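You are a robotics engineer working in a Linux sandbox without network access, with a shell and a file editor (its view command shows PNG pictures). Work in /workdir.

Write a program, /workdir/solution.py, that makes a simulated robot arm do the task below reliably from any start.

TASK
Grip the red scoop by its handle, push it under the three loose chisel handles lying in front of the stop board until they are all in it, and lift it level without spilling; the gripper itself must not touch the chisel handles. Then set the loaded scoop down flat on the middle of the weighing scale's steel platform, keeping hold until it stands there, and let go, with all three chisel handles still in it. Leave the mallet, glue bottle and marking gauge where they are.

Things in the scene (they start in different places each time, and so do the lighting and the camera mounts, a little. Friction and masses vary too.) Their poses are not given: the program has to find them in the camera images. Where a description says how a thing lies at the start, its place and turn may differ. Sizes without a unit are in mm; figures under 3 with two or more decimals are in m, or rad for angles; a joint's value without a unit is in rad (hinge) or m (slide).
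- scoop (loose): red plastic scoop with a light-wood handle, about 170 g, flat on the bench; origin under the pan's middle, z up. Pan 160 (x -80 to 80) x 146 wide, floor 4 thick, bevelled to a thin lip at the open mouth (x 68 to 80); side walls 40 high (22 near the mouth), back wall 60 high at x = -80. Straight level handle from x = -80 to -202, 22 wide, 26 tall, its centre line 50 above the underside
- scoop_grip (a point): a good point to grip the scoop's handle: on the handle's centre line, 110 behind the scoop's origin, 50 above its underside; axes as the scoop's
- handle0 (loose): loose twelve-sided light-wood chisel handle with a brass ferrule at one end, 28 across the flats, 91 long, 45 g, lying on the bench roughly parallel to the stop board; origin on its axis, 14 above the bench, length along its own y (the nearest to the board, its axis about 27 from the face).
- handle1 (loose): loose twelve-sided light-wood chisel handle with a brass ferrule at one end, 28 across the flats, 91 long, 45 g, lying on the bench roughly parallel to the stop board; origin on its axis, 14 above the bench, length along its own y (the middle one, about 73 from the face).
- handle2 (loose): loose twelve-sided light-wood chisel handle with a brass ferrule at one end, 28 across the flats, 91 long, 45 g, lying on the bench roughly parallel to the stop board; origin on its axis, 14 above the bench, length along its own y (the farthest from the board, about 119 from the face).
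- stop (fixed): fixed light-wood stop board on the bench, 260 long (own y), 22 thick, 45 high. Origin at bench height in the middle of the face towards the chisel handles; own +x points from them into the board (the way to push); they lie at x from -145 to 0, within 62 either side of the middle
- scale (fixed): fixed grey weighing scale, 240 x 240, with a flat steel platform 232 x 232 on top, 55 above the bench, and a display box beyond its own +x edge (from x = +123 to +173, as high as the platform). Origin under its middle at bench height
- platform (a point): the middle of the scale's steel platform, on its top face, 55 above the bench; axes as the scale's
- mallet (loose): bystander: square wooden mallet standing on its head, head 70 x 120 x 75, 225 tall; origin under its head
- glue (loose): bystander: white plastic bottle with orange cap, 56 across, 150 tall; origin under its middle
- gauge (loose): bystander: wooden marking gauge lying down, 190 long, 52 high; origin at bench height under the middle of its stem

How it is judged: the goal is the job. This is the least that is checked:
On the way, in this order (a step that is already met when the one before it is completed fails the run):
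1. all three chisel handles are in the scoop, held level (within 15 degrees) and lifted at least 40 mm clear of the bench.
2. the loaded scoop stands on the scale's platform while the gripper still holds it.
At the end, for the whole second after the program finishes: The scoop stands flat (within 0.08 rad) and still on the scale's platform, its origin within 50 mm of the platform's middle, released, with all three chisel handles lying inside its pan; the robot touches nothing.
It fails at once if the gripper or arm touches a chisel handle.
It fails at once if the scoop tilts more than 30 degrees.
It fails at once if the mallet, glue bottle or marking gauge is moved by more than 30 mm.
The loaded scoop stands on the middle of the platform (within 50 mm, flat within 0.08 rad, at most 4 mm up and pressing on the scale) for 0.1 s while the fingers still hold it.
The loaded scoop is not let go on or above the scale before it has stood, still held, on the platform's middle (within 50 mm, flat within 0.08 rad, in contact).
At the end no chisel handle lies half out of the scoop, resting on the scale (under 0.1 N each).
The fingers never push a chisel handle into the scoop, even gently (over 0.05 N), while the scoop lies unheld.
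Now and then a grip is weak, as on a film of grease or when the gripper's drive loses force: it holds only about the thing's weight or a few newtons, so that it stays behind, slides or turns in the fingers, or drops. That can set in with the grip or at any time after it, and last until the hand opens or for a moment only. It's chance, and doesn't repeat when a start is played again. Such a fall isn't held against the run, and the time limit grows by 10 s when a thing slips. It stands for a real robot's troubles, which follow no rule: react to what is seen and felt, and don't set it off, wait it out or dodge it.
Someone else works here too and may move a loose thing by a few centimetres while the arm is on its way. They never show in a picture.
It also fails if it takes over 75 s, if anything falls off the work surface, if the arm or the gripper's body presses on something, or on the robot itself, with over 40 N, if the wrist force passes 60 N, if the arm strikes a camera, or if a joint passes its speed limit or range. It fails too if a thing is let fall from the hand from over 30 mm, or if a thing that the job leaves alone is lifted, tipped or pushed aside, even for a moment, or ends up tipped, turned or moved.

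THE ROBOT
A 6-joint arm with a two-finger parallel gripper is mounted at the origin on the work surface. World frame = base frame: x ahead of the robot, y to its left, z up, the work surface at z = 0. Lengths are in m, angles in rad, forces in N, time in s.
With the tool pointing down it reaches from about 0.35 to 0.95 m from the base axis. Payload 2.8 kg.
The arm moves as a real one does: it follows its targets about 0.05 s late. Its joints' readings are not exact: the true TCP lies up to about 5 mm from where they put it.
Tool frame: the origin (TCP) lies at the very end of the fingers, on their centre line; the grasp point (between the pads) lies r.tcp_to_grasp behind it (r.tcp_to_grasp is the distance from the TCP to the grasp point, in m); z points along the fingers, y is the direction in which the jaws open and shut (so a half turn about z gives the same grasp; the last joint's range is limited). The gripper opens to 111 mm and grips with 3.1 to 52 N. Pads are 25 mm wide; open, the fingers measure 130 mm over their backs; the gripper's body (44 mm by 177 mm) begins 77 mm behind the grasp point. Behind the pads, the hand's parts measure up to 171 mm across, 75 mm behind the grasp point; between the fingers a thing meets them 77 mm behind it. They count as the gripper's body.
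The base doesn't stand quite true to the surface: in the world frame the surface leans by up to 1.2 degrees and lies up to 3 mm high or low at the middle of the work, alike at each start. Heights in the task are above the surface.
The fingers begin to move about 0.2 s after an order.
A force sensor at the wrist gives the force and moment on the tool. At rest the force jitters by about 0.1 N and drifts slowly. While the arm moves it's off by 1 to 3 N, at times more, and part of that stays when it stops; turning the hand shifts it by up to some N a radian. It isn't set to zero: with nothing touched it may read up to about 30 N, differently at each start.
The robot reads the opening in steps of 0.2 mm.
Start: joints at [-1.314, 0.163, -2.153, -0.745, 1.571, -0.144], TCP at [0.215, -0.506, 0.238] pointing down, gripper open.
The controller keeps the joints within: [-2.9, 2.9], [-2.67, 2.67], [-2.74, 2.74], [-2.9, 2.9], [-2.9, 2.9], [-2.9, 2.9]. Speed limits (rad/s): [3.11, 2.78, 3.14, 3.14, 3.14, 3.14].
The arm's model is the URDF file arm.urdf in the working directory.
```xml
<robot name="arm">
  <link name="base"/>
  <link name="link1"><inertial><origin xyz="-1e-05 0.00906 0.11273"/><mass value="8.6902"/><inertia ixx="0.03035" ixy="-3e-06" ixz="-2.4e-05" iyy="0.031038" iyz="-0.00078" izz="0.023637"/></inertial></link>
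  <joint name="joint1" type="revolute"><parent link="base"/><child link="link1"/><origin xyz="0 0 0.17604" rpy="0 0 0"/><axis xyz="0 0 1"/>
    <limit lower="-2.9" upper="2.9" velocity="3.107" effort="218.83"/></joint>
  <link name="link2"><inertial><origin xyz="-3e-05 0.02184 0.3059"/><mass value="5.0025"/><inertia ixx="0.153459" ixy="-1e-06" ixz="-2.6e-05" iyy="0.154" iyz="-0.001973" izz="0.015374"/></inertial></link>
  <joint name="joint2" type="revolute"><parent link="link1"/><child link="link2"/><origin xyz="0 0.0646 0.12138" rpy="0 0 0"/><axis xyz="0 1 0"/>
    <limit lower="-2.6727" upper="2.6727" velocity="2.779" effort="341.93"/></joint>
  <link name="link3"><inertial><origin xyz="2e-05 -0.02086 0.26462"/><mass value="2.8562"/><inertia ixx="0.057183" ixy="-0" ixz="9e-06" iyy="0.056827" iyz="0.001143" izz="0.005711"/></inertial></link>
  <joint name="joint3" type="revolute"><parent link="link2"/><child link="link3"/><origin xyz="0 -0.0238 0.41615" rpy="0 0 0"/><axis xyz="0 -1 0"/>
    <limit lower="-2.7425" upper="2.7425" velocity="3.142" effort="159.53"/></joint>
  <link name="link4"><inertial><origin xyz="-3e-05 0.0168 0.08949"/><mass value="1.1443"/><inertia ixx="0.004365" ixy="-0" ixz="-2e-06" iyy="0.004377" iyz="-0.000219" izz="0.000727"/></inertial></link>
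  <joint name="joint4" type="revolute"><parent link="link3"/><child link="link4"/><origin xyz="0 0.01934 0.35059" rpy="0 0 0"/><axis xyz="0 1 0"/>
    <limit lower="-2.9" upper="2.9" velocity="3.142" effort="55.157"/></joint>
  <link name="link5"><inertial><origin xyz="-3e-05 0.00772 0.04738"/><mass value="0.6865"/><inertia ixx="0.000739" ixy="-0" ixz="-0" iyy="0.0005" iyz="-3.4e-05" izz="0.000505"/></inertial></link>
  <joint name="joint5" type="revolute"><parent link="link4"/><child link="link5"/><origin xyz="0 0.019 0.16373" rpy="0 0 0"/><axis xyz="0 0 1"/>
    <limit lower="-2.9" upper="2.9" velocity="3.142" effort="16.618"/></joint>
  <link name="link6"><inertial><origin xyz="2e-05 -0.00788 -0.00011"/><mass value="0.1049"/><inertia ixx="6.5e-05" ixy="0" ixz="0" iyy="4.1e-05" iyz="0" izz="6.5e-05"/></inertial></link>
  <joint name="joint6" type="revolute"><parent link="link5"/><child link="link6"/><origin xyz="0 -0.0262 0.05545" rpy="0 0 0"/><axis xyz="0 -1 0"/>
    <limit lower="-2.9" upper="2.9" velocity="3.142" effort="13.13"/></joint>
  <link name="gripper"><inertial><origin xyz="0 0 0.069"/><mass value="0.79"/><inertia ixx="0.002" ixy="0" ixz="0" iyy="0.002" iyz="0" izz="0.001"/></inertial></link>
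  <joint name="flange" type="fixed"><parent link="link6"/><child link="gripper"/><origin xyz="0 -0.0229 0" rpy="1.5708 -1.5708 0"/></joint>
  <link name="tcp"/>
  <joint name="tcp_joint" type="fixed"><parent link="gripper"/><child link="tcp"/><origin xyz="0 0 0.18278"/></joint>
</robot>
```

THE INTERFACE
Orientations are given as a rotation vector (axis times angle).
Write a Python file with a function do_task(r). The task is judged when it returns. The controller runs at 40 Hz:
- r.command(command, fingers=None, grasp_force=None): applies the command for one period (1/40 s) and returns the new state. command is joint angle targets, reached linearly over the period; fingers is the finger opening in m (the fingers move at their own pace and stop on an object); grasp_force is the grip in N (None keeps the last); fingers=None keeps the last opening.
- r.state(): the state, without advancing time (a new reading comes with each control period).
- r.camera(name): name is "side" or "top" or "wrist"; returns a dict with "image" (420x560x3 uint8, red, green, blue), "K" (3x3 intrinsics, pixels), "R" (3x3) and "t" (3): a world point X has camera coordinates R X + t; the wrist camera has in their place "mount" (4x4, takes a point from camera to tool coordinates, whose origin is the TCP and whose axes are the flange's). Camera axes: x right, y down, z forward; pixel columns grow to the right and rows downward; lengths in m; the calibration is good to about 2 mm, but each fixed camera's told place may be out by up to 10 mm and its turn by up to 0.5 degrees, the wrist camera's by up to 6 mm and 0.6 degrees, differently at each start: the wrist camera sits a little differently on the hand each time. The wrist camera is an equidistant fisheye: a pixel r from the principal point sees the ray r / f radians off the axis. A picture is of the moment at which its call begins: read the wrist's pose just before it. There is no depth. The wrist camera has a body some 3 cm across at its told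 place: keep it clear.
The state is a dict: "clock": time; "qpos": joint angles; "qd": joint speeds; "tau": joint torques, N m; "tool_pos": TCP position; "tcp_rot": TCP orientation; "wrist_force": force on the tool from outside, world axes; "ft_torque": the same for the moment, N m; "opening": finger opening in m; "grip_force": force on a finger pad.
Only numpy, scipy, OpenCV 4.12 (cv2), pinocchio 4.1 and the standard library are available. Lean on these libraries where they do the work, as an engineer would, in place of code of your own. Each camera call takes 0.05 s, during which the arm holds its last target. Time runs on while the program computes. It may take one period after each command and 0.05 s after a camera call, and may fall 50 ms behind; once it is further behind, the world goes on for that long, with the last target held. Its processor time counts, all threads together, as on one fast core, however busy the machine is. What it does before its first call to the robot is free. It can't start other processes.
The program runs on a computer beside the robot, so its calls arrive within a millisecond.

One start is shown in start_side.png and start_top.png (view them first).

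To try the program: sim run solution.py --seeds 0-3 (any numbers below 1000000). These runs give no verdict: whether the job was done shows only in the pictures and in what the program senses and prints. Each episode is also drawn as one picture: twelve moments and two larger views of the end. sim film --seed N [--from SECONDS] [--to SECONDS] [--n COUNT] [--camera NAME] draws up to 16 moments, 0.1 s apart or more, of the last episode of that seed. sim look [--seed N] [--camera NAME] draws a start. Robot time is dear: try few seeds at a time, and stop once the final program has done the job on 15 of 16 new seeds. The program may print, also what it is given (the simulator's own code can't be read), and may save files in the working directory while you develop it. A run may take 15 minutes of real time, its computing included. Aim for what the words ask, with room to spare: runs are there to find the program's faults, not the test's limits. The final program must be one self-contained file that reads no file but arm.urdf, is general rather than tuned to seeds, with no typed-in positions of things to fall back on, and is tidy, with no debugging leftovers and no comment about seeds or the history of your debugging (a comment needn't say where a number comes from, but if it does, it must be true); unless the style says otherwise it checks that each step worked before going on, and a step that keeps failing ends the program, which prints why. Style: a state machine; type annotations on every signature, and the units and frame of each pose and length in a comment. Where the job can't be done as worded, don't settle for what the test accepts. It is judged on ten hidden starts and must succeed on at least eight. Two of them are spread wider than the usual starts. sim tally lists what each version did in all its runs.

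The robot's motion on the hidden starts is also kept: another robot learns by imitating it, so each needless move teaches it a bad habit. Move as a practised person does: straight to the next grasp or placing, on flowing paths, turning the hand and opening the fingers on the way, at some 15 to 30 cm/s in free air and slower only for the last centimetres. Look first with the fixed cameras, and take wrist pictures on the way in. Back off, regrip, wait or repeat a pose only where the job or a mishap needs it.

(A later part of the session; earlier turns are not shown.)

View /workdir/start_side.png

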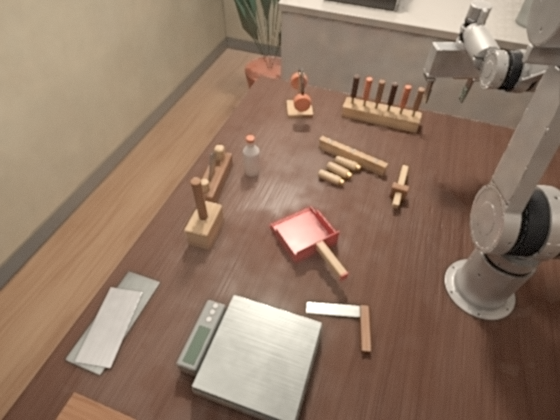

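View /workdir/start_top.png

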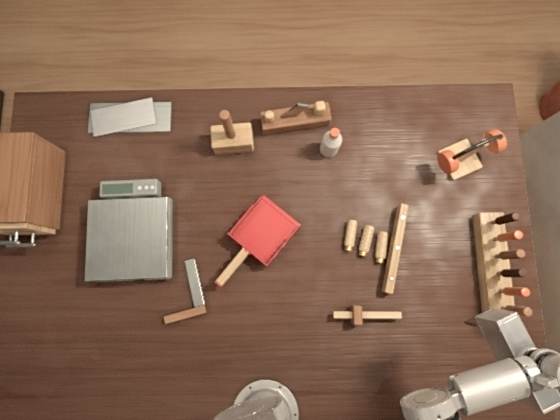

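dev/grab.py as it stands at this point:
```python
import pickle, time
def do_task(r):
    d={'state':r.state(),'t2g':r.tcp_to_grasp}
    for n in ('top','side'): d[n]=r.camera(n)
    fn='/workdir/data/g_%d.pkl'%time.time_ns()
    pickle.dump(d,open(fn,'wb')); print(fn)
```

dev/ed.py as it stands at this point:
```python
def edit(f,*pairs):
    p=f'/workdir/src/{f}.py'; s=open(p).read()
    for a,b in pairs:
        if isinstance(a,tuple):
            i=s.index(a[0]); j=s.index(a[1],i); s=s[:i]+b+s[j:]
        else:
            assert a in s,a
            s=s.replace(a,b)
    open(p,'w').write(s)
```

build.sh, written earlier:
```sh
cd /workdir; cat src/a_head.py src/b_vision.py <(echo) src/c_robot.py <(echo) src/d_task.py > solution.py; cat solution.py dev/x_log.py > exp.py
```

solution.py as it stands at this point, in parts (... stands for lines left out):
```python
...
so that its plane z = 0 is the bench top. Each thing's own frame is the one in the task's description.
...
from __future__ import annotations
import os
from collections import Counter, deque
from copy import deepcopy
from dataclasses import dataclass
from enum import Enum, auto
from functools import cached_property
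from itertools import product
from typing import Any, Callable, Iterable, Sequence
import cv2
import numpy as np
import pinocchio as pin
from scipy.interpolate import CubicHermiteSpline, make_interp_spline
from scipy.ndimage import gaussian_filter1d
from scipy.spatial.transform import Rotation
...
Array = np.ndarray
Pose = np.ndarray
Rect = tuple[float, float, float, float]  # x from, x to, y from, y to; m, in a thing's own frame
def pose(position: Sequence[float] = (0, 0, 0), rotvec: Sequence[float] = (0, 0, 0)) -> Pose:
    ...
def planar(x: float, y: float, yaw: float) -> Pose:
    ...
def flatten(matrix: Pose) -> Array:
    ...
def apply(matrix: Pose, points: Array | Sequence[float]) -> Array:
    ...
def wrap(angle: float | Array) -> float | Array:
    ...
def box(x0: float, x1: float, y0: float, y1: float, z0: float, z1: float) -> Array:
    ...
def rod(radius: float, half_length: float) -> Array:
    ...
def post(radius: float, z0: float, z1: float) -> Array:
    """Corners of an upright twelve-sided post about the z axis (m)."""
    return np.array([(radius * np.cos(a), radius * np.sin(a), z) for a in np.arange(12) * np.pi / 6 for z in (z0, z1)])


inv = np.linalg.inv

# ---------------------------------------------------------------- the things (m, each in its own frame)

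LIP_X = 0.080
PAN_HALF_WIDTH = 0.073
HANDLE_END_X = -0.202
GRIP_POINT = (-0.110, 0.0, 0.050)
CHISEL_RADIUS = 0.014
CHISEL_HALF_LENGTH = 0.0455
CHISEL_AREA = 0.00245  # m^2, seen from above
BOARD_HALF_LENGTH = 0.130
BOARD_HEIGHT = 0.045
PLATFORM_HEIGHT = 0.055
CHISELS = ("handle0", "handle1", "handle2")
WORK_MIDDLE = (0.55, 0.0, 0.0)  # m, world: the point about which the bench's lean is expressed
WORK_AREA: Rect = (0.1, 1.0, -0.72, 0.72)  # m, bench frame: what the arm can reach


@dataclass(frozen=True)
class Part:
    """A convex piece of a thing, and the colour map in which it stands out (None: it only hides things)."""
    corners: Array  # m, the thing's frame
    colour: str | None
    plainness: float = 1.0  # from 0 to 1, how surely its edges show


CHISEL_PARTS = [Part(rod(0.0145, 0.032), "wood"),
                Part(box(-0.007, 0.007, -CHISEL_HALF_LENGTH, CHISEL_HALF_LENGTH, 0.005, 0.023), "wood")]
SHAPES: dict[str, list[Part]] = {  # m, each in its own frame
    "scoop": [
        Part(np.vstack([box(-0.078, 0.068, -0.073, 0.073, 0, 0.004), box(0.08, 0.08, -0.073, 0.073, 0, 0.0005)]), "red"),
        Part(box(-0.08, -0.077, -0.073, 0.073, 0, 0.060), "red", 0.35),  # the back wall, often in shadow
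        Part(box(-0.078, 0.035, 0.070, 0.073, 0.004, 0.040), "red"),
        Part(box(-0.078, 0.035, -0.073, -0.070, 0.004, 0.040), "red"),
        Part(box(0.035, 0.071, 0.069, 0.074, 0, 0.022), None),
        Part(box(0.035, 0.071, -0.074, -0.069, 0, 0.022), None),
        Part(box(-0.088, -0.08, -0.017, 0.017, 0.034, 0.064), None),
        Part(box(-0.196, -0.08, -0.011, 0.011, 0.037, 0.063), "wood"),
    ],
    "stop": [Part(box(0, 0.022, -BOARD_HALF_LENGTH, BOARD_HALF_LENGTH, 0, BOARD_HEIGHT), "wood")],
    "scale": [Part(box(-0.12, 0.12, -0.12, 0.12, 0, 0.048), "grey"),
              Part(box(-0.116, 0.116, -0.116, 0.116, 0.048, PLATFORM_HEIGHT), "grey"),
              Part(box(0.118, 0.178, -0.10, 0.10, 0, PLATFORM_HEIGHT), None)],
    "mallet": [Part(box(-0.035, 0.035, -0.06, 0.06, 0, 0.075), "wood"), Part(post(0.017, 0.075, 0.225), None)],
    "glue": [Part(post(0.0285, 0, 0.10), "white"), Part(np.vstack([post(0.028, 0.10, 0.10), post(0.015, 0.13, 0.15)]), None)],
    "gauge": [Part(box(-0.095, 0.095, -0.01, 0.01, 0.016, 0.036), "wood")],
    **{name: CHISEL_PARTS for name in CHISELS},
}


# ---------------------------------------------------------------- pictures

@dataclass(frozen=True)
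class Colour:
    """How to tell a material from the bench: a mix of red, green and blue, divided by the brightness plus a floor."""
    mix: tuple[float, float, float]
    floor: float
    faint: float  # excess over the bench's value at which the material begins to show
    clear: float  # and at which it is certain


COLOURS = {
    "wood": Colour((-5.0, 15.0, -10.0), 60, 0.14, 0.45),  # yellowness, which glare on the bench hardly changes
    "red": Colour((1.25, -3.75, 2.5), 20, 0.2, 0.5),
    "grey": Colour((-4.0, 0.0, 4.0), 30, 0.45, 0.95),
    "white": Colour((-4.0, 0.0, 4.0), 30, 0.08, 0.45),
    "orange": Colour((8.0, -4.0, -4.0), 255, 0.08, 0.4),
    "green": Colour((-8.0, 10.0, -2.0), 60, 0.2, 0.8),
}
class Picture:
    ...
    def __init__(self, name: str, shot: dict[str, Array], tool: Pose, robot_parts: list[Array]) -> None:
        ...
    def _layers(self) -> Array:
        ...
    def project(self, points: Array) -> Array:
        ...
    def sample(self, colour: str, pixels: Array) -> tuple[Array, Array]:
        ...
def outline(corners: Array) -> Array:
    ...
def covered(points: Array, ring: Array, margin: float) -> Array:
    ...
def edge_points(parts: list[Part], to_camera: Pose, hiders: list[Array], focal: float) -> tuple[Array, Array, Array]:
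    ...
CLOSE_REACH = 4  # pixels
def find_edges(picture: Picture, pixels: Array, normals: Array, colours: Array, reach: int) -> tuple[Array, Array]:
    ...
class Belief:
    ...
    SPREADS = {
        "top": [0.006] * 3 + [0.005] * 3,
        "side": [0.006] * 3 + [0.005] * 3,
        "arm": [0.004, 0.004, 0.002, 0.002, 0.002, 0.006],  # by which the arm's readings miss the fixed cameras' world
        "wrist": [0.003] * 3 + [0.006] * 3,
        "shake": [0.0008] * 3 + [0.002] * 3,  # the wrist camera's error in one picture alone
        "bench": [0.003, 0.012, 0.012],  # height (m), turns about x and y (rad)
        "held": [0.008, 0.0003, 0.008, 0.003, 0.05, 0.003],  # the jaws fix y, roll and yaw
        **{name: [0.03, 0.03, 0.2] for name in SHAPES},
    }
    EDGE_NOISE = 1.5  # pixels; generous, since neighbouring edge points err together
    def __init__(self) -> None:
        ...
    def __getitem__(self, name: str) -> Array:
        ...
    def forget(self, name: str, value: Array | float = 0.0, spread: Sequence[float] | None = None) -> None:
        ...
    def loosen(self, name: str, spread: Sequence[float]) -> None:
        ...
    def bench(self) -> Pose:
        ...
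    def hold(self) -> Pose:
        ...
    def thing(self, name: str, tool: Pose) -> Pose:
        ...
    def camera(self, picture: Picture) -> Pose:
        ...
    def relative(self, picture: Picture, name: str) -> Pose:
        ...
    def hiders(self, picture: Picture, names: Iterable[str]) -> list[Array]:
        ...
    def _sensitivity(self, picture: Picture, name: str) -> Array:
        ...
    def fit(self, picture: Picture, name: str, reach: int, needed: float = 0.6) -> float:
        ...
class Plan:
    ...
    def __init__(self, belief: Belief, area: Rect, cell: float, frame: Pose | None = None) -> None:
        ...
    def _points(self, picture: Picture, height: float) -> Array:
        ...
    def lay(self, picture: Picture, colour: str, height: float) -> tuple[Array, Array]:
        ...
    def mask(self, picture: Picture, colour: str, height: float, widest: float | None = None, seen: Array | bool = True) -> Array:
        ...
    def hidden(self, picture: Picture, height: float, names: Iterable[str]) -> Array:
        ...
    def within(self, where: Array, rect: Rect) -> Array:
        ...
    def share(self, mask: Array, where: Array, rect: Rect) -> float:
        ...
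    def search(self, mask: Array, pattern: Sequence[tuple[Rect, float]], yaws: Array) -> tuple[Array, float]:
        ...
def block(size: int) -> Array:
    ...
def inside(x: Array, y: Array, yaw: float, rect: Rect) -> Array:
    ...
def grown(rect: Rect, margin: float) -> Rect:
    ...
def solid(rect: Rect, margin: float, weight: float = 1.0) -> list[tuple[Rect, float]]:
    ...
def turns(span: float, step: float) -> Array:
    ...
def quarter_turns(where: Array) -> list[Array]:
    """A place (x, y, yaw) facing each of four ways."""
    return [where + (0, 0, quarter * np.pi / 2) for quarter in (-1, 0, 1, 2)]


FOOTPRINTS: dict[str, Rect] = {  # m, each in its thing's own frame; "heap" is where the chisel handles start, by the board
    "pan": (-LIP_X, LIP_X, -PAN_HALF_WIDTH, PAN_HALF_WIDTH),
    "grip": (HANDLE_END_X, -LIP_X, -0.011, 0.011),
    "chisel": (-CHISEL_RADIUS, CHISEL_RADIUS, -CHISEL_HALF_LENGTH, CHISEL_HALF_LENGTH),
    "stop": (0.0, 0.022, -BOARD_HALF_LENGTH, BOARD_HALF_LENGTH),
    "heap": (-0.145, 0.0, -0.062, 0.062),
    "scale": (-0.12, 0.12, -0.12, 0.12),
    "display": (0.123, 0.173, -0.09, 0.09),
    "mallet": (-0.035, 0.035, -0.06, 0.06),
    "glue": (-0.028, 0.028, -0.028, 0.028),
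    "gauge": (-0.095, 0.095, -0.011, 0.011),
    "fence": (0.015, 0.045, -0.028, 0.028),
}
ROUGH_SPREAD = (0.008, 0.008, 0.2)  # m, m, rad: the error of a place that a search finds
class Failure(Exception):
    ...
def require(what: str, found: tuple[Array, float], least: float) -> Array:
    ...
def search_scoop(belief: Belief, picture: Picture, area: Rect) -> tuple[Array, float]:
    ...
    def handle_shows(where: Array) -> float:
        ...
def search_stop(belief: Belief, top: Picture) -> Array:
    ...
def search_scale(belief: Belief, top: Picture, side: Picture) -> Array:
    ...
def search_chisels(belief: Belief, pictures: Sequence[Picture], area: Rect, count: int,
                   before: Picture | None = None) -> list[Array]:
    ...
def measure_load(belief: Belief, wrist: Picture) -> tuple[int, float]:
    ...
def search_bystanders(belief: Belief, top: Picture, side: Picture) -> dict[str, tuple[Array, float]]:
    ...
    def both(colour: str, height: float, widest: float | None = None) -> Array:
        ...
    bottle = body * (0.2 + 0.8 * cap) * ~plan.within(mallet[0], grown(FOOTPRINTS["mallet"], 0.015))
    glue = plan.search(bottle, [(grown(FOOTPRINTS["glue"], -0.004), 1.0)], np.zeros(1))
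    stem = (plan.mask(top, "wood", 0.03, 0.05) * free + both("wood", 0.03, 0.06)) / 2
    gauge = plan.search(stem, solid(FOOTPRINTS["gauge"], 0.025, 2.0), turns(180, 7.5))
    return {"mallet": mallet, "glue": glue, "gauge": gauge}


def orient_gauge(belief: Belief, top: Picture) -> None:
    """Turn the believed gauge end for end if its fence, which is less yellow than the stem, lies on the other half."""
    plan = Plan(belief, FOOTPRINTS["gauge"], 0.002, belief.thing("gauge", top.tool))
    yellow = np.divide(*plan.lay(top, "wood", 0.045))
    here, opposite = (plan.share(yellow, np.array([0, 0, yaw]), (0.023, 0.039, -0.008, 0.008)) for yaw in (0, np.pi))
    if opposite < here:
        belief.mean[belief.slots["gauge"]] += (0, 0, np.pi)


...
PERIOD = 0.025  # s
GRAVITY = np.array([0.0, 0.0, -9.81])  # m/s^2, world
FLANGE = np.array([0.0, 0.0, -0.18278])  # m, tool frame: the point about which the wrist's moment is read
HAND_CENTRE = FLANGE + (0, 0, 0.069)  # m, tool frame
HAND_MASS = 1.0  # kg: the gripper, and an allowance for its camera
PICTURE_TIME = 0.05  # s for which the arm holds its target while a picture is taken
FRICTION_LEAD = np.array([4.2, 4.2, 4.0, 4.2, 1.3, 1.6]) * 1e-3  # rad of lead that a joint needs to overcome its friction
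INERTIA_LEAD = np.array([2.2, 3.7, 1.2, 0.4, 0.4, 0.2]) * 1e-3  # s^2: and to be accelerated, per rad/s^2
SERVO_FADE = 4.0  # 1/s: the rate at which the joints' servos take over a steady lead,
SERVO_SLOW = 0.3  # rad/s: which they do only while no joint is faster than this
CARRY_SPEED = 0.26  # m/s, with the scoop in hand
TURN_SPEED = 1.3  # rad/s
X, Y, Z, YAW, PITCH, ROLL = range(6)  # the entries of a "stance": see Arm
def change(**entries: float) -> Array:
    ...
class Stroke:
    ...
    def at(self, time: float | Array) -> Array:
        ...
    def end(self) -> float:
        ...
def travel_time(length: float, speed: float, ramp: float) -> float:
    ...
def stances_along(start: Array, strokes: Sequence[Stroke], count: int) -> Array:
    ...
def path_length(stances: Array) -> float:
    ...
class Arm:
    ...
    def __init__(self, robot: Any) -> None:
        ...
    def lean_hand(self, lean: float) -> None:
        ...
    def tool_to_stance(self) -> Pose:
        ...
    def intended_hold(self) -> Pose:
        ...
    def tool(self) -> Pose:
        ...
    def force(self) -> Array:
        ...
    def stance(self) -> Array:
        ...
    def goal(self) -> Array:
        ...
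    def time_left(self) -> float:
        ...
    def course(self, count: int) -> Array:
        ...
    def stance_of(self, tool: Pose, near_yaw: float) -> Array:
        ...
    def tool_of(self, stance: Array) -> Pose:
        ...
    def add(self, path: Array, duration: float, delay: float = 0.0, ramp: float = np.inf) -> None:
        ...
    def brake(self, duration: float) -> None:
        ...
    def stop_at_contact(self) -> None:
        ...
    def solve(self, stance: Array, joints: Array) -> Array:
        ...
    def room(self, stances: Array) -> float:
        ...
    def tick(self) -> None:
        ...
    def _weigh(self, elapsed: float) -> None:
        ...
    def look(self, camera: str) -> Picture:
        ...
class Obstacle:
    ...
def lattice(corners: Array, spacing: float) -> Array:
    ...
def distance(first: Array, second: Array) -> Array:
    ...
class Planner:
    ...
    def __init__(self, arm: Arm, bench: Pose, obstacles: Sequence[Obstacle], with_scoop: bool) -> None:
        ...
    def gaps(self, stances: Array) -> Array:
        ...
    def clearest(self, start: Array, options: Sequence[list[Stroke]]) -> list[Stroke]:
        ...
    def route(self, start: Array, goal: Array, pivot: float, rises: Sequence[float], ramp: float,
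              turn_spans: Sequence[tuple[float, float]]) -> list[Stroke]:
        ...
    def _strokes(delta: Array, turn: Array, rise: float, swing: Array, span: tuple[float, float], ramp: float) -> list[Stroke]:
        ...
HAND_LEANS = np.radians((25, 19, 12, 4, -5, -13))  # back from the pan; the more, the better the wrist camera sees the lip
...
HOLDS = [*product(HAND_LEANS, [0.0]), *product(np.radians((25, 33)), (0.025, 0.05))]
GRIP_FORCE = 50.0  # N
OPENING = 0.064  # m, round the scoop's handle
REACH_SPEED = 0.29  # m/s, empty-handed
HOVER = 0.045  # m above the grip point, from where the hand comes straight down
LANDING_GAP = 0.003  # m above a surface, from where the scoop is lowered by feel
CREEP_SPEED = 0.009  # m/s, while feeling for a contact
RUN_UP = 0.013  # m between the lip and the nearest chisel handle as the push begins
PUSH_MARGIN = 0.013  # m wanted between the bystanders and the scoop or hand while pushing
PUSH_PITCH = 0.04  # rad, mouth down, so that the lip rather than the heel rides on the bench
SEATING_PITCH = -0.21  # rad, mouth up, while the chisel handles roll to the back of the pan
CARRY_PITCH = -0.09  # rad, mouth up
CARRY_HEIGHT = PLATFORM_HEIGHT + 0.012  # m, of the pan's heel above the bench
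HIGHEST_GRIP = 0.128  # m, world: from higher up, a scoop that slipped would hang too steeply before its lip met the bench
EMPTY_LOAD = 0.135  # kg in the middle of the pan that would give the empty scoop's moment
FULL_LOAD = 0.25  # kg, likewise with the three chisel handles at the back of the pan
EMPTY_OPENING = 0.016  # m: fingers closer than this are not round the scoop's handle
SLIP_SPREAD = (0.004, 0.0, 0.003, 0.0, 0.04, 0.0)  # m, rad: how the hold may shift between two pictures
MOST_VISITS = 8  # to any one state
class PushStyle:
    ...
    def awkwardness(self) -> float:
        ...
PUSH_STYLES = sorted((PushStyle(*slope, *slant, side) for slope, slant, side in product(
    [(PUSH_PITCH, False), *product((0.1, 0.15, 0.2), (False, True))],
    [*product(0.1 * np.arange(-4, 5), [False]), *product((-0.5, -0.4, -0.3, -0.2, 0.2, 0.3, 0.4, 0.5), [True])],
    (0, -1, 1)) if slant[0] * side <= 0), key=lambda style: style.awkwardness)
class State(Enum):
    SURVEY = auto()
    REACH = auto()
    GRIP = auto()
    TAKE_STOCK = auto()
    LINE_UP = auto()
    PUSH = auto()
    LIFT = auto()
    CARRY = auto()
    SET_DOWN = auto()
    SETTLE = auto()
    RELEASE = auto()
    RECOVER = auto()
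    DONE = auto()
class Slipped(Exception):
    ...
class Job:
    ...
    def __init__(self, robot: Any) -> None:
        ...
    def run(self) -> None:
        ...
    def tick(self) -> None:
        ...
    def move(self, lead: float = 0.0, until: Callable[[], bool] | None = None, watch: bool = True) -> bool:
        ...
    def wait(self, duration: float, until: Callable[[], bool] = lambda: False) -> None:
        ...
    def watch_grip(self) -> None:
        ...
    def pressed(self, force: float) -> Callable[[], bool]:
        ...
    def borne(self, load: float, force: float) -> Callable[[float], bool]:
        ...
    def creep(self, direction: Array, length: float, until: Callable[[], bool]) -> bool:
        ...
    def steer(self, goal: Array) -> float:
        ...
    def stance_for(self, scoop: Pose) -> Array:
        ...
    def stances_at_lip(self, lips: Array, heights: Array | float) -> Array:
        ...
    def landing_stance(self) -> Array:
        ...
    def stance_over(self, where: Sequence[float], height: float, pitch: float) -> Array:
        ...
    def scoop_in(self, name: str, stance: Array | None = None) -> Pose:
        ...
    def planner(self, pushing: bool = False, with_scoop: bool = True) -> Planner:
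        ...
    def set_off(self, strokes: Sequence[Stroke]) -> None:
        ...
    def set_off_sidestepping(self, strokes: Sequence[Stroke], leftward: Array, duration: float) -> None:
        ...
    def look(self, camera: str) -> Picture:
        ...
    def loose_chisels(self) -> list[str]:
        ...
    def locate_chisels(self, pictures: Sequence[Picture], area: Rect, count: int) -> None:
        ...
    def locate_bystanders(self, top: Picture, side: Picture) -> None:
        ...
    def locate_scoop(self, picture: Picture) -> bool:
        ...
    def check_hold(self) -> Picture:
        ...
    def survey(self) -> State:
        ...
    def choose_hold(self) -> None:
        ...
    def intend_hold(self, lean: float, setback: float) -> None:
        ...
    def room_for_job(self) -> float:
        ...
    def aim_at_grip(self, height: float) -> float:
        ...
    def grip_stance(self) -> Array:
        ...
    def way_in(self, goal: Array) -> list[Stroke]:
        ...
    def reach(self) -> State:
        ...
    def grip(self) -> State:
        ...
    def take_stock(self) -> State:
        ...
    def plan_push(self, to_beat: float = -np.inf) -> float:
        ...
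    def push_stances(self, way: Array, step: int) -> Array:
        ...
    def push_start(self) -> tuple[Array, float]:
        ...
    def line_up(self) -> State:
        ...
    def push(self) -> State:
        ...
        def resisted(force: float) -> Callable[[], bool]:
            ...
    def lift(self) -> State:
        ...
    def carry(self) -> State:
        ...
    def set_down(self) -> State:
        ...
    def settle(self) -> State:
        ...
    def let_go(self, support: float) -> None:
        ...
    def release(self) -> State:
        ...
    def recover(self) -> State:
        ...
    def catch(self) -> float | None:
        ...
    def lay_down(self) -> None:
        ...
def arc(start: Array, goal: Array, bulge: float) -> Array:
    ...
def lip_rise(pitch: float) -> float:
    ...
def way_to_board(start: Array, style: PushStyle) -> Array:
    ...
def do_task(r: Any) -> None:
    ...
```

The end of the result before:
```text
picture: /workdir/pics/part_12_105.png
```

```bash
cd /workdir && sim run dev/grab.py --seeds 105 | grep -o "/workdir/data/g_[0-9]*.pkl" | head -1 | xargs -I{} mv {} data/s105.pkl; cat > dev/base.py <<'E'
import sys; sys.path[:0]=['dev','.']
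import numpy as np,pickle,cv2
import solution as S
class R:
    tcp_to_grasp=.0115
    def __init__(s,d): s.d=d
    def state(s): return s.d['state']
    def camera(s,n): return s.d[n]
ALL=list(range(72))+[100,105,114]
def job(i):
    J=S.Job(R(pickle.load(open(f'data/s{i}.pkl','rb')))); J.choose_hold=lambda:None; J.survey(); return J,J.first_top,J.arm.look('side')
def rect(P,pic,h): return cv2.remap(pic.image,pic.project(P._points(pic,h)).astype(np.float32),None,cv2.INTER_CUBIC)[...,::-1]
E
cat > dev/t10.py <<'E'
from base import *
T=[]
for i in [105,*range(15)]:
    J,top,side=job(i); P=S.Plan(J.belief,(.6,.98,-.35,.3),.002)
    y=np.divide(*P.lay(top,'wood',.05)); y=np.clip((y-np.nanmedian(y))*400+60,0,255).astype(np.uint8)
    T.append(np.hstack([rect(P,top,.05),rect(P,side,.05),np.dstack([y]*3)][:3]))
cv2.imwrite('pics/a.png',np.vstack([np.hstack(T[k:k+3]) for k in range(0,15,3)]))
E
OMP_NUM_THREADS=1 python dev/t10.py
```

View /workdir/pics/a.png

View /workdir/pics/part_12_105.png

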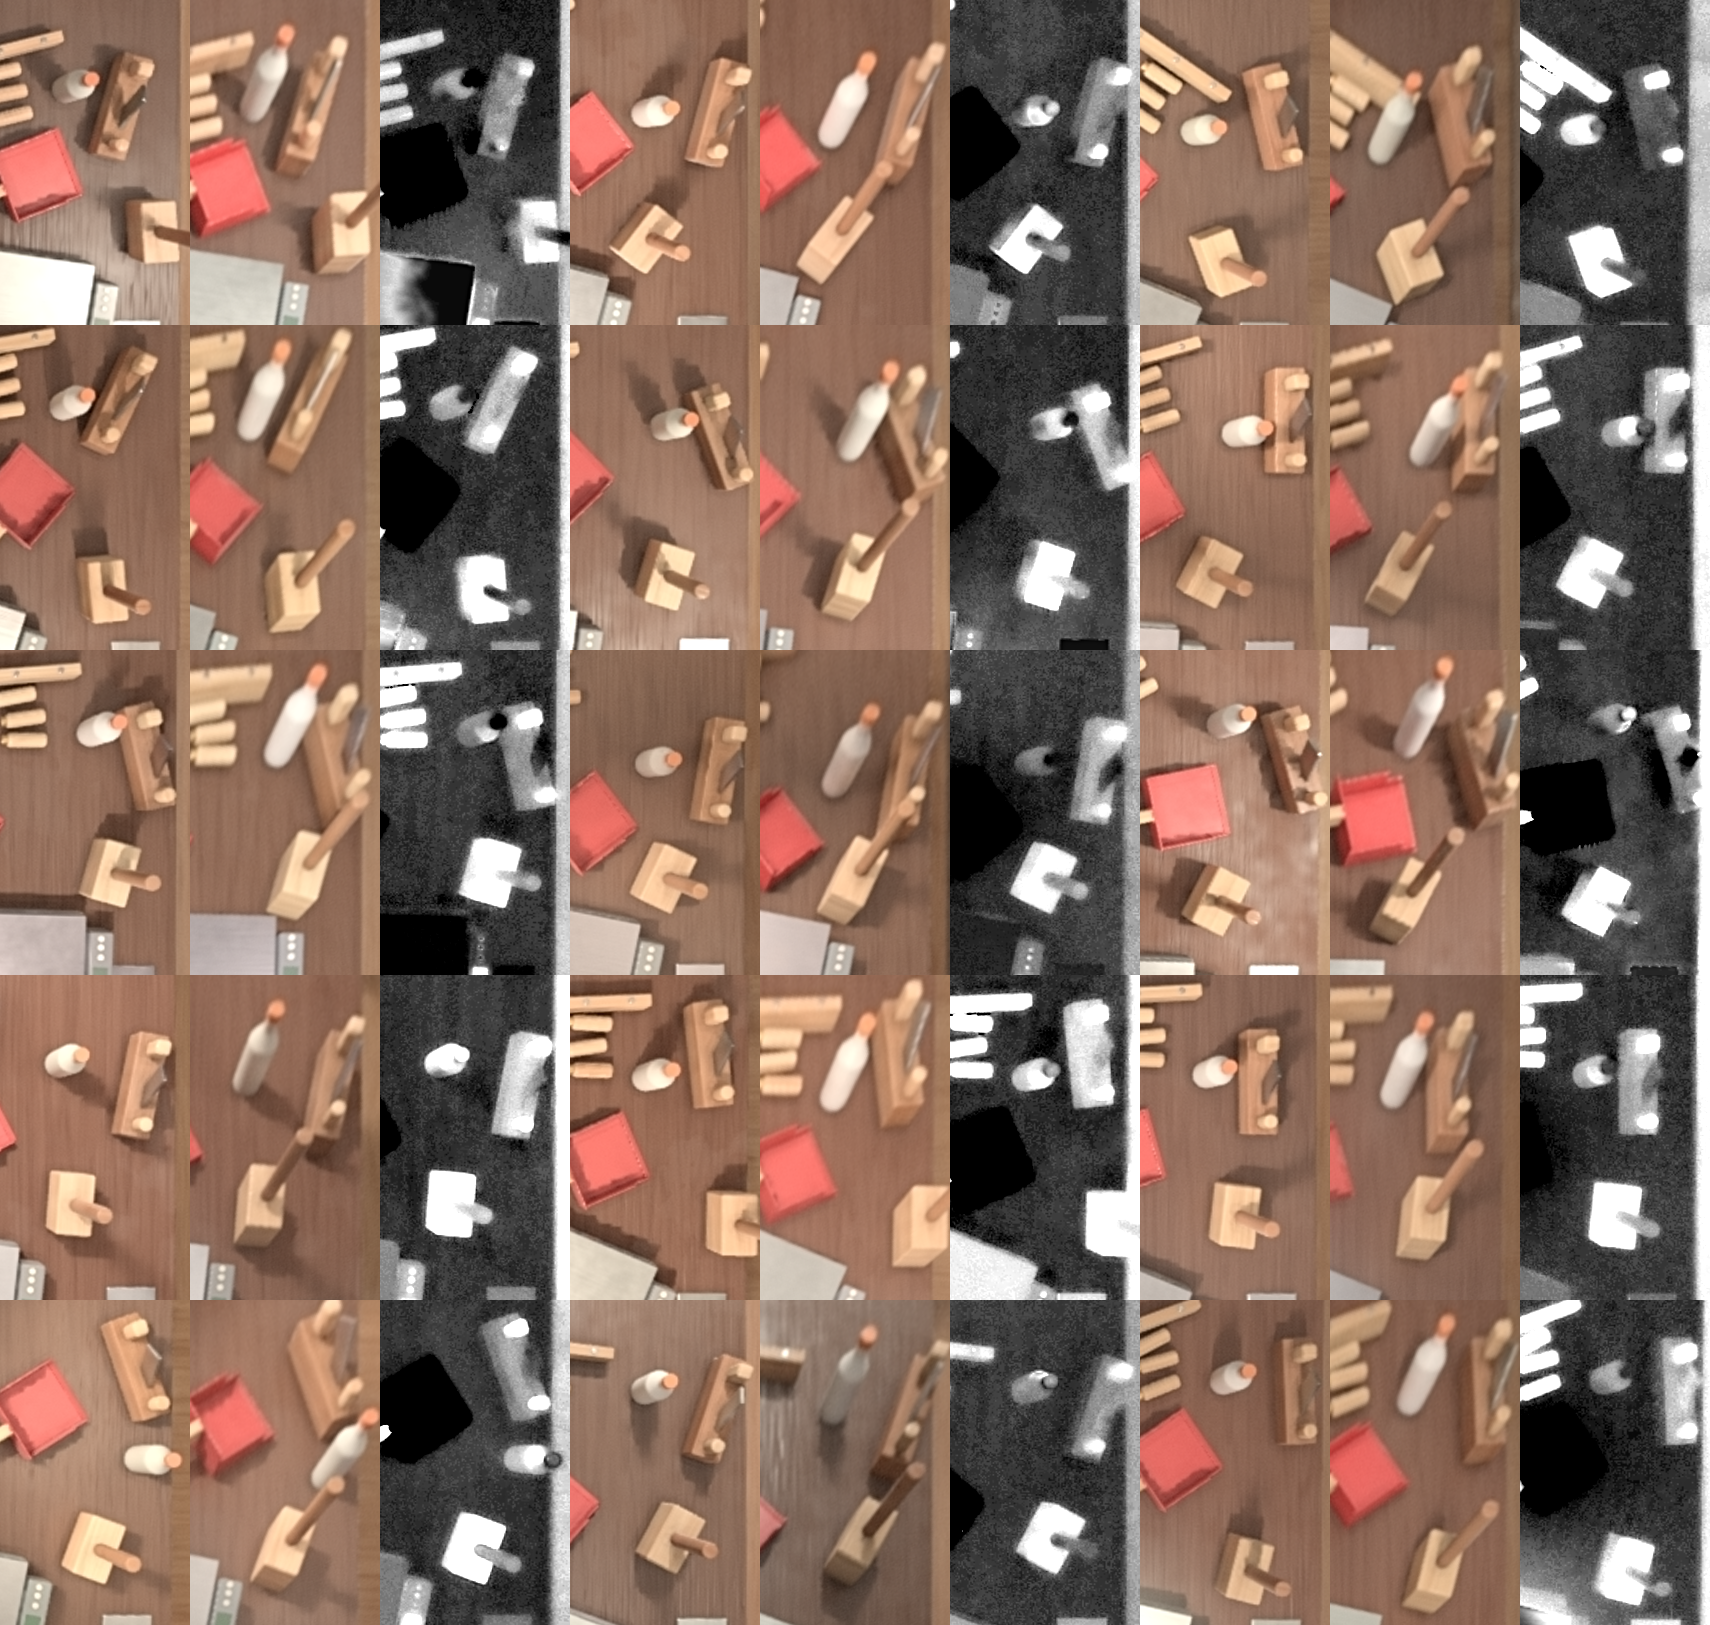

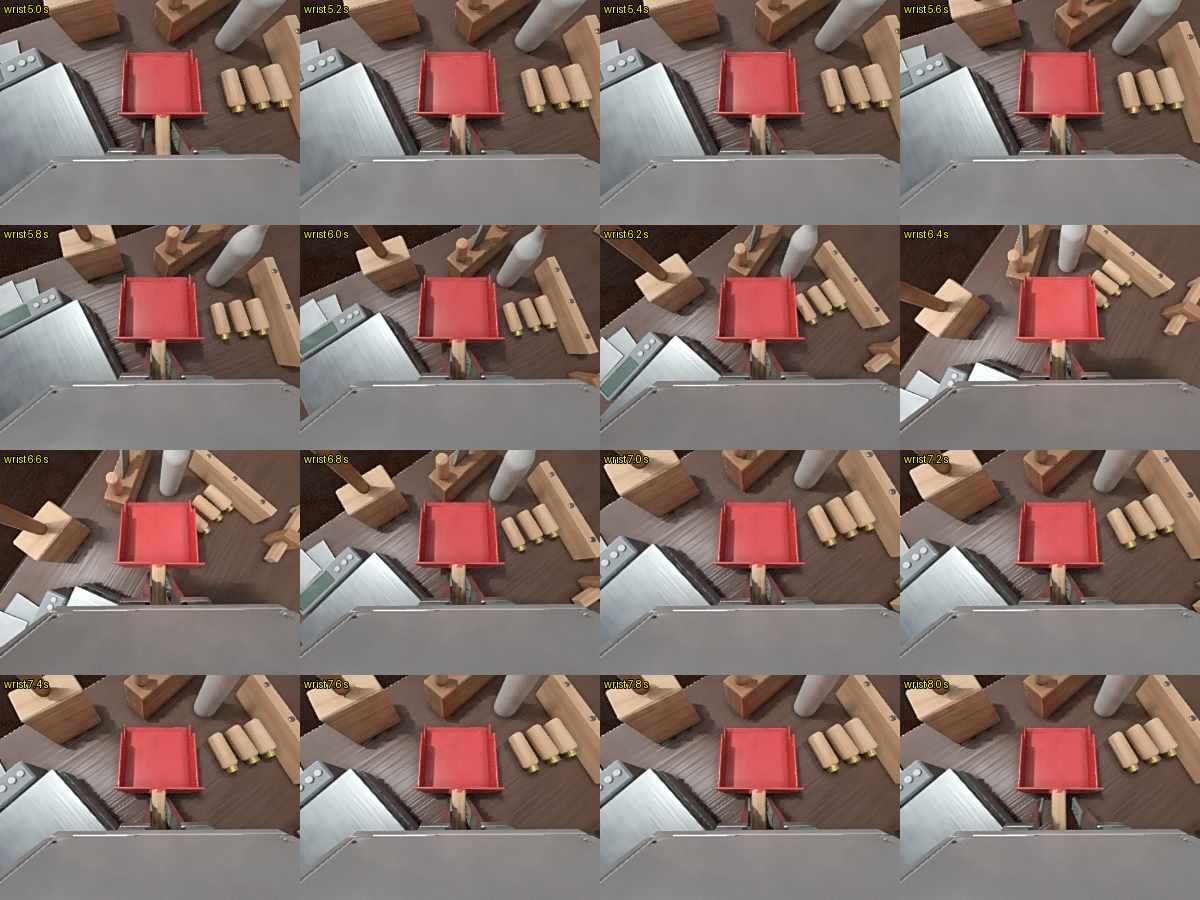

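```bash
cd /workdir && python - <<'E'
import sys
sys.path.insert(0,'dev')
from ed import edit
edit('b_vision',
('''    "red": Colour(''','''    "brown": Colour((-5.0, 15.0, -10.0), 60, 0.04, 0.13),  # darker wood, only a little yellower than the bench
    "red": Colour('''),
('''    "fence": (''','''    "block": (-0.104, 0.104, -0.034, 0.034),  # a hand plane's body
    "fence": ('''),
('''def orient_gauge''','''def search_clutter(belief: Belief, top: Picture, side: Picture) -> list[Array]:
    """Places (bench frame) of wooden things, such as a hand plane, that stand on the bench besides those of the job."""
    plan = Plan(belief, WORK_AREA, 0.006)
    above, aslant = (plan.mask(picture, "brown", CLUTTER_BODY_HEIGHT) for picture in (top, side))
    brown = np.minimum(above, cv2.dilate(aslant, block(3)))
    brown[cv2.dilate(plan.hidden(top, CLUTTER_BODY_HEIGHT, belief.placed).astype(np.uint8), block(5)) > 0] = 0
    places = []
    for _ in range(4):
        where, score = plan.search(brown, solid(FOOTPRINTS["block"], 0.018, 0.8), turns(180, 6))
        if score < 0.1:
            break
        brown[plan.within(where, grown(FOOTPRINTS["block"], 0.02))] = 0
        places.append((where,score))
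    return places


def orient_gauge'''),
('''CHISELS = (''','''CLUTTER_BODY_HEIGHT = 0.05
CHISELS = ('''))
E
bash dev/build.sh; cat > dev/t11.py <<'E'
from base import *
import time
T=[];A={h:[] for h in(0,.03,.06,.12)}
for i in ALL:
    J,top,side=job(i); t=time.process_time(); c=S.search_clutter(J.belief,top,side); t=time.process_time()-t
    print(i,'%.2f'%t,*['(%.2f %.2f %d) %.2f'%(*w[:2],np.degrees(w[2]),s) for w,s in c])
    pl=[w for w,s in c if w[0]>.7 and abs(w[1])<.3]
    if pl:
        w=pl[0]+(0,0,np.pi*(pl[0][2]<0)); P=S.Plan(J.belief,(-.15,.15,-.1,.08),.001,J.belief.bench()@S.planar(*w))
        for h in A: A[h].append(np.vstack([rect(P,top,h),rect(P,side,h)]))
        im=rect(P,top,.05).copy(); cv2.rectangle(im,(46,66),(254,134),(0,255,0)); T.append(im[::2,::2])
while len(T)%12: T.append(T[0]*0)
g=np.vstack([np.hstack(T[k:k+12]) for k in range(0,len(T),12)])
m=[]
for h in A:
    im=np.mean(A[h],0).astype(np.uint8)
    for o in(0,180): cv2.rectangle(im,(46,66+o),(254,134+o),(0,255,0))
    m.append(im)
cv2.imwrite('pics/a.png',np.vstack([g,cv2.resize(np.hstack(m),None,fx=1.5,fy=1.5)]))
E
OMP_NUM_THREADS=1 python dev/t11.py
```

View /workdir/pics/a.png

```text
0 0.29 (0.90 -0.13 -84) 0.69 (0.45 -0.63 0) 0.58 (0.88 0.43 -84) 0.58 (0.98 0.55 -90) 0.55
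1 0.29 (0.41 -0.61 0) 0.59 (0.96 0.57 -90) 0.58 (1.04 0.41 0) 0.60 (1.04 0.32 0) 0.59
2 0.30 (0.84 -0.20 -66) 0.82 (1.05 0.65 0) 0.59 (1.05 0.56 0) 0.59 (1.05 0.47 0) 0.59
3 0.30 (0.90 -0.13 78) 0.66 (0.27 -0.81 -90) 0.63 (0.41 -0.64 0) 0.57 (1.08 -0.65 0) 0.54
4 0.30 (0.42 -0.63 0) 0.60 (1.05 0.61 0) 0.59 (1.05 0.52 0) 0.59 (1.05 0.43 0) 0.59
5 0.29 (0.89 -0.14 -90) 0.63 (0.86 0.46 -78) 0.59 (0.41 -0.63 0) 0.59 (1.05 0.63 0) 0.59
6 0.31 (0.89 -0.11 -84) 0.69 (0.41 -0.63 0) 0.58 (0.98 0.53 -90) 0.54 (0.98 0.31 -90) 0.57
7 0.29 (0.27 -0.81 -90) 0.64 (0.46 -0.64 0) 0.59 (0.98 0.57 -90) 0.56 (1.05 0.41 0) 0.59
8 0.30 (0.87 -0.13 -78) 0.70 (0.41 -0.64 0) 0.61 (0.84 0.42 -90) 0.59 (1.05 0.63 0) 0.57
9 0.30 (0.89 -0.19 -90) 0.65 (0.41 -0.63 0) 0.62 (1.05 0.04 0) 0.59 (1.05 -0.05 0) 0.60
10 0.30 (0.84 -0.14 -90) 0.76 (0.41 -0.62 0) 0.59 (0.87 0.43 -90) 0.57 (0.98 0.58 -90) 0.57
11 0.32 (0.86 -0.22 72) 0.70 (0.41 -0.64 0) 0.63 (0.97 0.57 -90) 0.60 (1.04 0.41 0) 0.60
12 0.30 (0.90 -0.13 -72) 0.72 (0.84 0.42 -90) 0.59 (0.98 -0.34 -90) 0.55 (1.05 -0.50 0) 0.60
13 0.31 (0.92 -0.17 -90) 0.64 (0.41 -0.62 0) 0.55 (0.99 0.59 -90) 0.55 (1.06 0.43 0) 0.59
14 0.31 (0.98 0.56 -90) 0.61 (0.40 -0.62 0) 0.61 (0.98 0.33 -90) 0.59 (1.05 0.17 0) 0.60
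15 0.31 (0.91 -0.08 -78) 0.65 (0.41 -0.63 0) 0.59 (0.98 0.59 -90) 0.57 (1.05 0.43 0) 0.59
16 0.32 (0.87 -0.10 -72) 0.71 (1.05 0.59 0) 0.59 (1.05 0.50 0) 0.60 (1.05 0.41 0) 0.60
17 0.30 (0.86 -0.10 -90) 0.74 (0.96 0.57 -90) 0.60 (1.04 0.41 0) 0.60 (1.04 0.32 0) 0.59
18 0.31 (0.89 -0.11 -72) 0.67 (1.05 0.26 0) 0.60 (0.88 0.43 -90) 0.60 (1.05 0.35 0) 0.59
19 0.31 (0.92 -0.10 78) 0.61 (0.89 0.42 -90) 0.56 (1.06 0.62 0) 0.55 (1.06 0.53 0) 0.59
20 0.31 (0.98 0.56 -90) 0.58 (1.05 0.40 0) 0.60 (1.05 0.31 0) 0.60 (1.05 0.22 0) 0.60
21 0.32 (0.90 -0.16 -90) 0.72 (0.40 -0.63 0) 0.60 (1.05 0.64 0) 0.57 (1.05 0.55 0) 0.55
22 0.31 (0.89 -0.14 84) 0.70 (0.41 -0.63 0) 0.55 (0.98 0.57 -90) 0.55 (1.04 0.41 0) 0.56
23 0.36 (0.41 -0.64 0) 0.60 (0.98 0.58 -90) 0.57 (1.05 0.43 0) 0.60 (1.05 0.34 0) 0.60
24 0.30 (0.85 -0.13 -84) 0.75 (0.86 0.43 -90) 0.67 (0.96 0.58 -90) 0.59 (1.04 0.43 0) 0.60
25 0.32 (0.85 -0.18 -66) 0.66 (0.41 -0.64 0) 0.65 (0.97 0.58 -90) 0.59 (1.04 0.42 0) 0.60
26 0.31 (0.84 -0.17 -78) 0.78 (0.84 0.42 -84) 0.60 (0.95 0.57 -90) 0.57 (0.96 0.34 -90) 0.60
27 0.31 (0.91 -0.17 -90) 0.59 (0.41 -0.64 0) 0.57 (0.95 0.06 -90) 0.56 (0.28 -0.82 -84) 0.53
28 0.31 (0.87 -0.07 -90) 0.79 (0.41 -0.62 0) 0.58 (0.84 0.43 -84) 0.56 (0.98 0.56 -90) 0.55
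29 0.33 (0.86 -0.16 -90) 0.81 (0.40 -0.62 0) 0.58 (0.98 -0.52 -90) 0.52 (1.05 -0.36 0) 0.59
30 0.30 (0.88 -0.11 -78) 0.72 (0.41 -0.83 -90) 0.59 (0.87 0.43 -90) 0.59 (1.05 0.64 0) 0.57
31 0.31 (0.86 -0.14 -78) 0.72 (0.46 -0.62 0) 0.60 (0.28 -0.81 -84) 0.60 (0.99 0.57 -90) 0.55
32 0.31 (0.88 -0.09 -84) 0.80 (0.40 -0.61 0) 0.58 (0.97 0.56 -90) 0.55 (1.05 0.41 0) 0.59
33 0.32 (0.88 -0.10 -66) 0.73 (0.41 -0.64 0) 0.60 (1.07 -0.66 0) 0.54 (1.05 -0.58 0) 0.60
34 0.37 (0.84 -0.18 78) 0.71 (1.05 0.59 0) 0.58 (1.05 0.50 0) 0.59 (1.05 0.41 0) 0.59
35 0.32 (0.89 -0.16 78) 0.61 (0.41 -0.63 0) 0.61 (0.27 -0.80 -90) 0.56 (0.98 0.56 -90) 0.55
36 0.31 (0.89 -0.17 -78) 0.62 (0.27 -0.82 -84) 0.58 (0.98 0.57 -90) 0.58 (1.05 0.41 0) 0.59
37 0.32 (0.89 -0.19 84) 0.62 (0.41 -0.63 0) 0.56 (1.05 0.60 0) 0.54 (1.05 0.51 0) 0.59
38 0.33 (0.85 -0.13 -78) 0.81 (0.46 -0.62 0) 0.59 (1.06 0.65 0) 0.58 (1.06 0.56 0) 0.60
39 0.30 (0.27 -0.81 -90) 0.61 (0.98 0.57 -90) 0.59 (1.05 0.41 0) 0.60 (1.05 0.32 0) 0.59
40 0.32 (0.41 -0.64 0) 0.61 (0.83 -0.12 84) 0.60 (0.96 0.56 -90) 0.57 (1.04 0.40 0) 0.59
41 0.31 (0.42 -0.63 0) 0.57 (0.97 0.57 -90) 0.54 (1.04 0.41 0) 0.57 (1.04 0.32 0) 0.59
42 0.32 (0.87 -0.15 -78) 0.67 (0.41 -0.64 0) 0.57 (0.99 0.59 -90) 0.57 (1.06 0.43 0) 0.59
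43 0.33 (0.87 -0.13 -90) 0.72 (0.41 -0.63 0) 0.60 (0.98 0.58 -90) 0.58 (0.98 0.35 -90) 0.59
44 0.32 (0.88 -0.10 -78) 0.83 (0.27 -0.81 -90) 0.64 (0.41 -0.63 0) 0.61 (0.98 0.56 -90) 0.56
45 0.32 (0.89 -0.08 -90) 0.67 (0.88 0.42 -90) 0.62 (1.05 0.25 0) 0.59 (1.05 0.34 0) 0.60
46 0.30 (0.89 -0.15 -78) 0.67 (1.05 0.62 0) 0.58 (1.05 0.53 0) 0.60 (1.05 0.44 0) 0.60
47 0.31 (0.90 -0.10 -90) 0.79 (0.99 -0.52 -90) 0.56 (1.07 -0.37 0) 0.60 (1.07 -0.28 0) 0.59
48 0.33 (0.84 -0.13 72) 0.81 (1.05 0.58 0) 0.58 (1.05 0.49 0) 0.59 (1.05 0.40 0) 0.59
49 0.30 (0.85 -0.14 84) 0.76 (0.41 -0.63 0) 0.60 (1.07 -0.65 0) 0.54 (1.05 -0.56 0) 0.59
50 0.30 (0.84 -0.17 -90) 0.73 (0.27 -0.80 -90) 0.67 (0.84 0.41 -90) 0.62 (1.05 0.62 0) 0.57
51 0.31 (0.89 -0.15 -84) 0.78 (0.40 -0.62 0) 0.58 (0.98 0.58 -90) 0.58 (1.05 0.42 0) 0.60
52 0.31 (0.85 -0.18 -78) 0.75 (1.06 0.64 0) 0.59 (1.06 0.55 0) 0.59 (1.06 0.46 0) 0.59
53 0.33 (0.87 -0.13 -59) 0.68 (0.98 0.55 -90) 0.59 (1.05 0.40 0) 0.60 (1.05 0.31 0) 0.60
54 0.31 (0.86 -0.19 -78) 0.65 (0.88 0.41 -90) 0.63 (0.98 0.55 -90) 0.58 (1.05 0.40 0) 0.59
55 0.32 (0.41 -0.63 0) 0.60 (1.04 0.67 0) 0.58 (1.04 0.58 0) 0.60 (1.04 0.49 0) 0.60
56 0.36 (0.87 -0.14 78) 0.74 (0.41 -0.64 0) 0.64 (0.89 0.41 -90) 0.59 (1.06 0.62 0) 0.59
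57 0.32 (0.88 0.43 -90) 0.71 (0.90 -0.13 -72) 0.66 (0.41 -0.63 0) 0.60 (0.98 0.56 -90) 0.55
58 0.30 (0.89 -0.13 84) 0.74 (0.88 0.43 -90) 0.58 (0.41 -0.63 0) 0.58 (1.05 0.58 0) 0.54
59 0.30 (0.87 -0.08 -78) 0.69 (0.41 -0.64 0) 0.55 (0.99 -0.58 -90) 0.52 (1.06 -0.42 0) 0.59
60 0.31 (0.87 -0.10 84) 0.69 (1.06 0.62 0) 0.58 (1.06 0.53 0) 0.60 (1.06 0.44 0) 0.59
61 0.31 (0.98 0.56 -90) 0.58 (1.04 0.41 0) 0.59 (0.85 -0.16 -84) 0.58 (1.04 0.32 0) 0.58
62 0.31 (0.88 -0.14 -90) 0.76 (0.41 -0.63 0) 0.64 (0.97 0.56 -90) 0.57 (1.04 0.41 0) 0.60
63 0.29 (0.90 -0.16 84) 0.68 (0.28 -0.82 -90) 0.65 (1.04 0.62 0) 0.57 (1.04 0.53 0) 0.57
64 0.29 (0.90 -0.16 -90) 0.64 (0.40 -0.62 0) 0.58 (0.98 0.56 -90) 0.57 (1.05 0.41 0) 0.60
65 0.30 (0.42 -0.82 -90) 0.72 (0.27 -0.81 -90) 0.66 (0.89 -0.12 -72) 0.63 (0.41 -0.63 0) 0.59
66 0.42 (0.84 -0.14 -84) 0.69 (0.41 -0.63 0) 0.57 (0.97 0.55 -90) 0.57 (1.04 0.40 0) 0.59
67 0.47 (0.89 -0.16 -90) 0.71 (0.40 -0.62 0) 0.58 (0.98 0.58 -90) 0.56 (1.05 0.42 0) 0.59
68 0.31 (0.88 -0.15 -84) 0.75 (0.47 -0.63 0) 0.63 (1.06 0.64 0) 0.58 (1.06 0.55 0) 0.59
69 0.29 (0.90 -0.10 -90) 0.79 (0.40 -0.64 0) 0.59 (0.85 0.44 -84) 0.54 (1.05 0.61 0) 0.54
70 0.29 (0.88 -0.10 -84) 0.68 (0.99 0.57 -90) 0.58 (1.06 0.41 0) 0.60 (1.06 0.32 0) 0.59
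71 0.29 (0.83 -0.14 -90) 0.84 (0.97 0.54 -90) 0.58 (1.04 0.38 0) 0.58 (1.04 0.29 0) 0.59
100 0.29 (0.87 -0.15 84) 0.66 (0.28 -0.80 -90) 0.62 (0.41 -0.64 0) 0.61 (1.05 0.62 0) 0.58
105 0.30 (0.85 -0.14 -72) 0.76 (0.41 -0.62 0) 0.60 (1.08 0.06 0) 0.58 (1.05 0.65 0) 0.58
114 0.27 (0.87 -0.10 -84) 0.81 (0.41 -0.63 0) 0.57 (0.96 0.56 -90) 0.56 (1.01 0.41 0) 0.56
```

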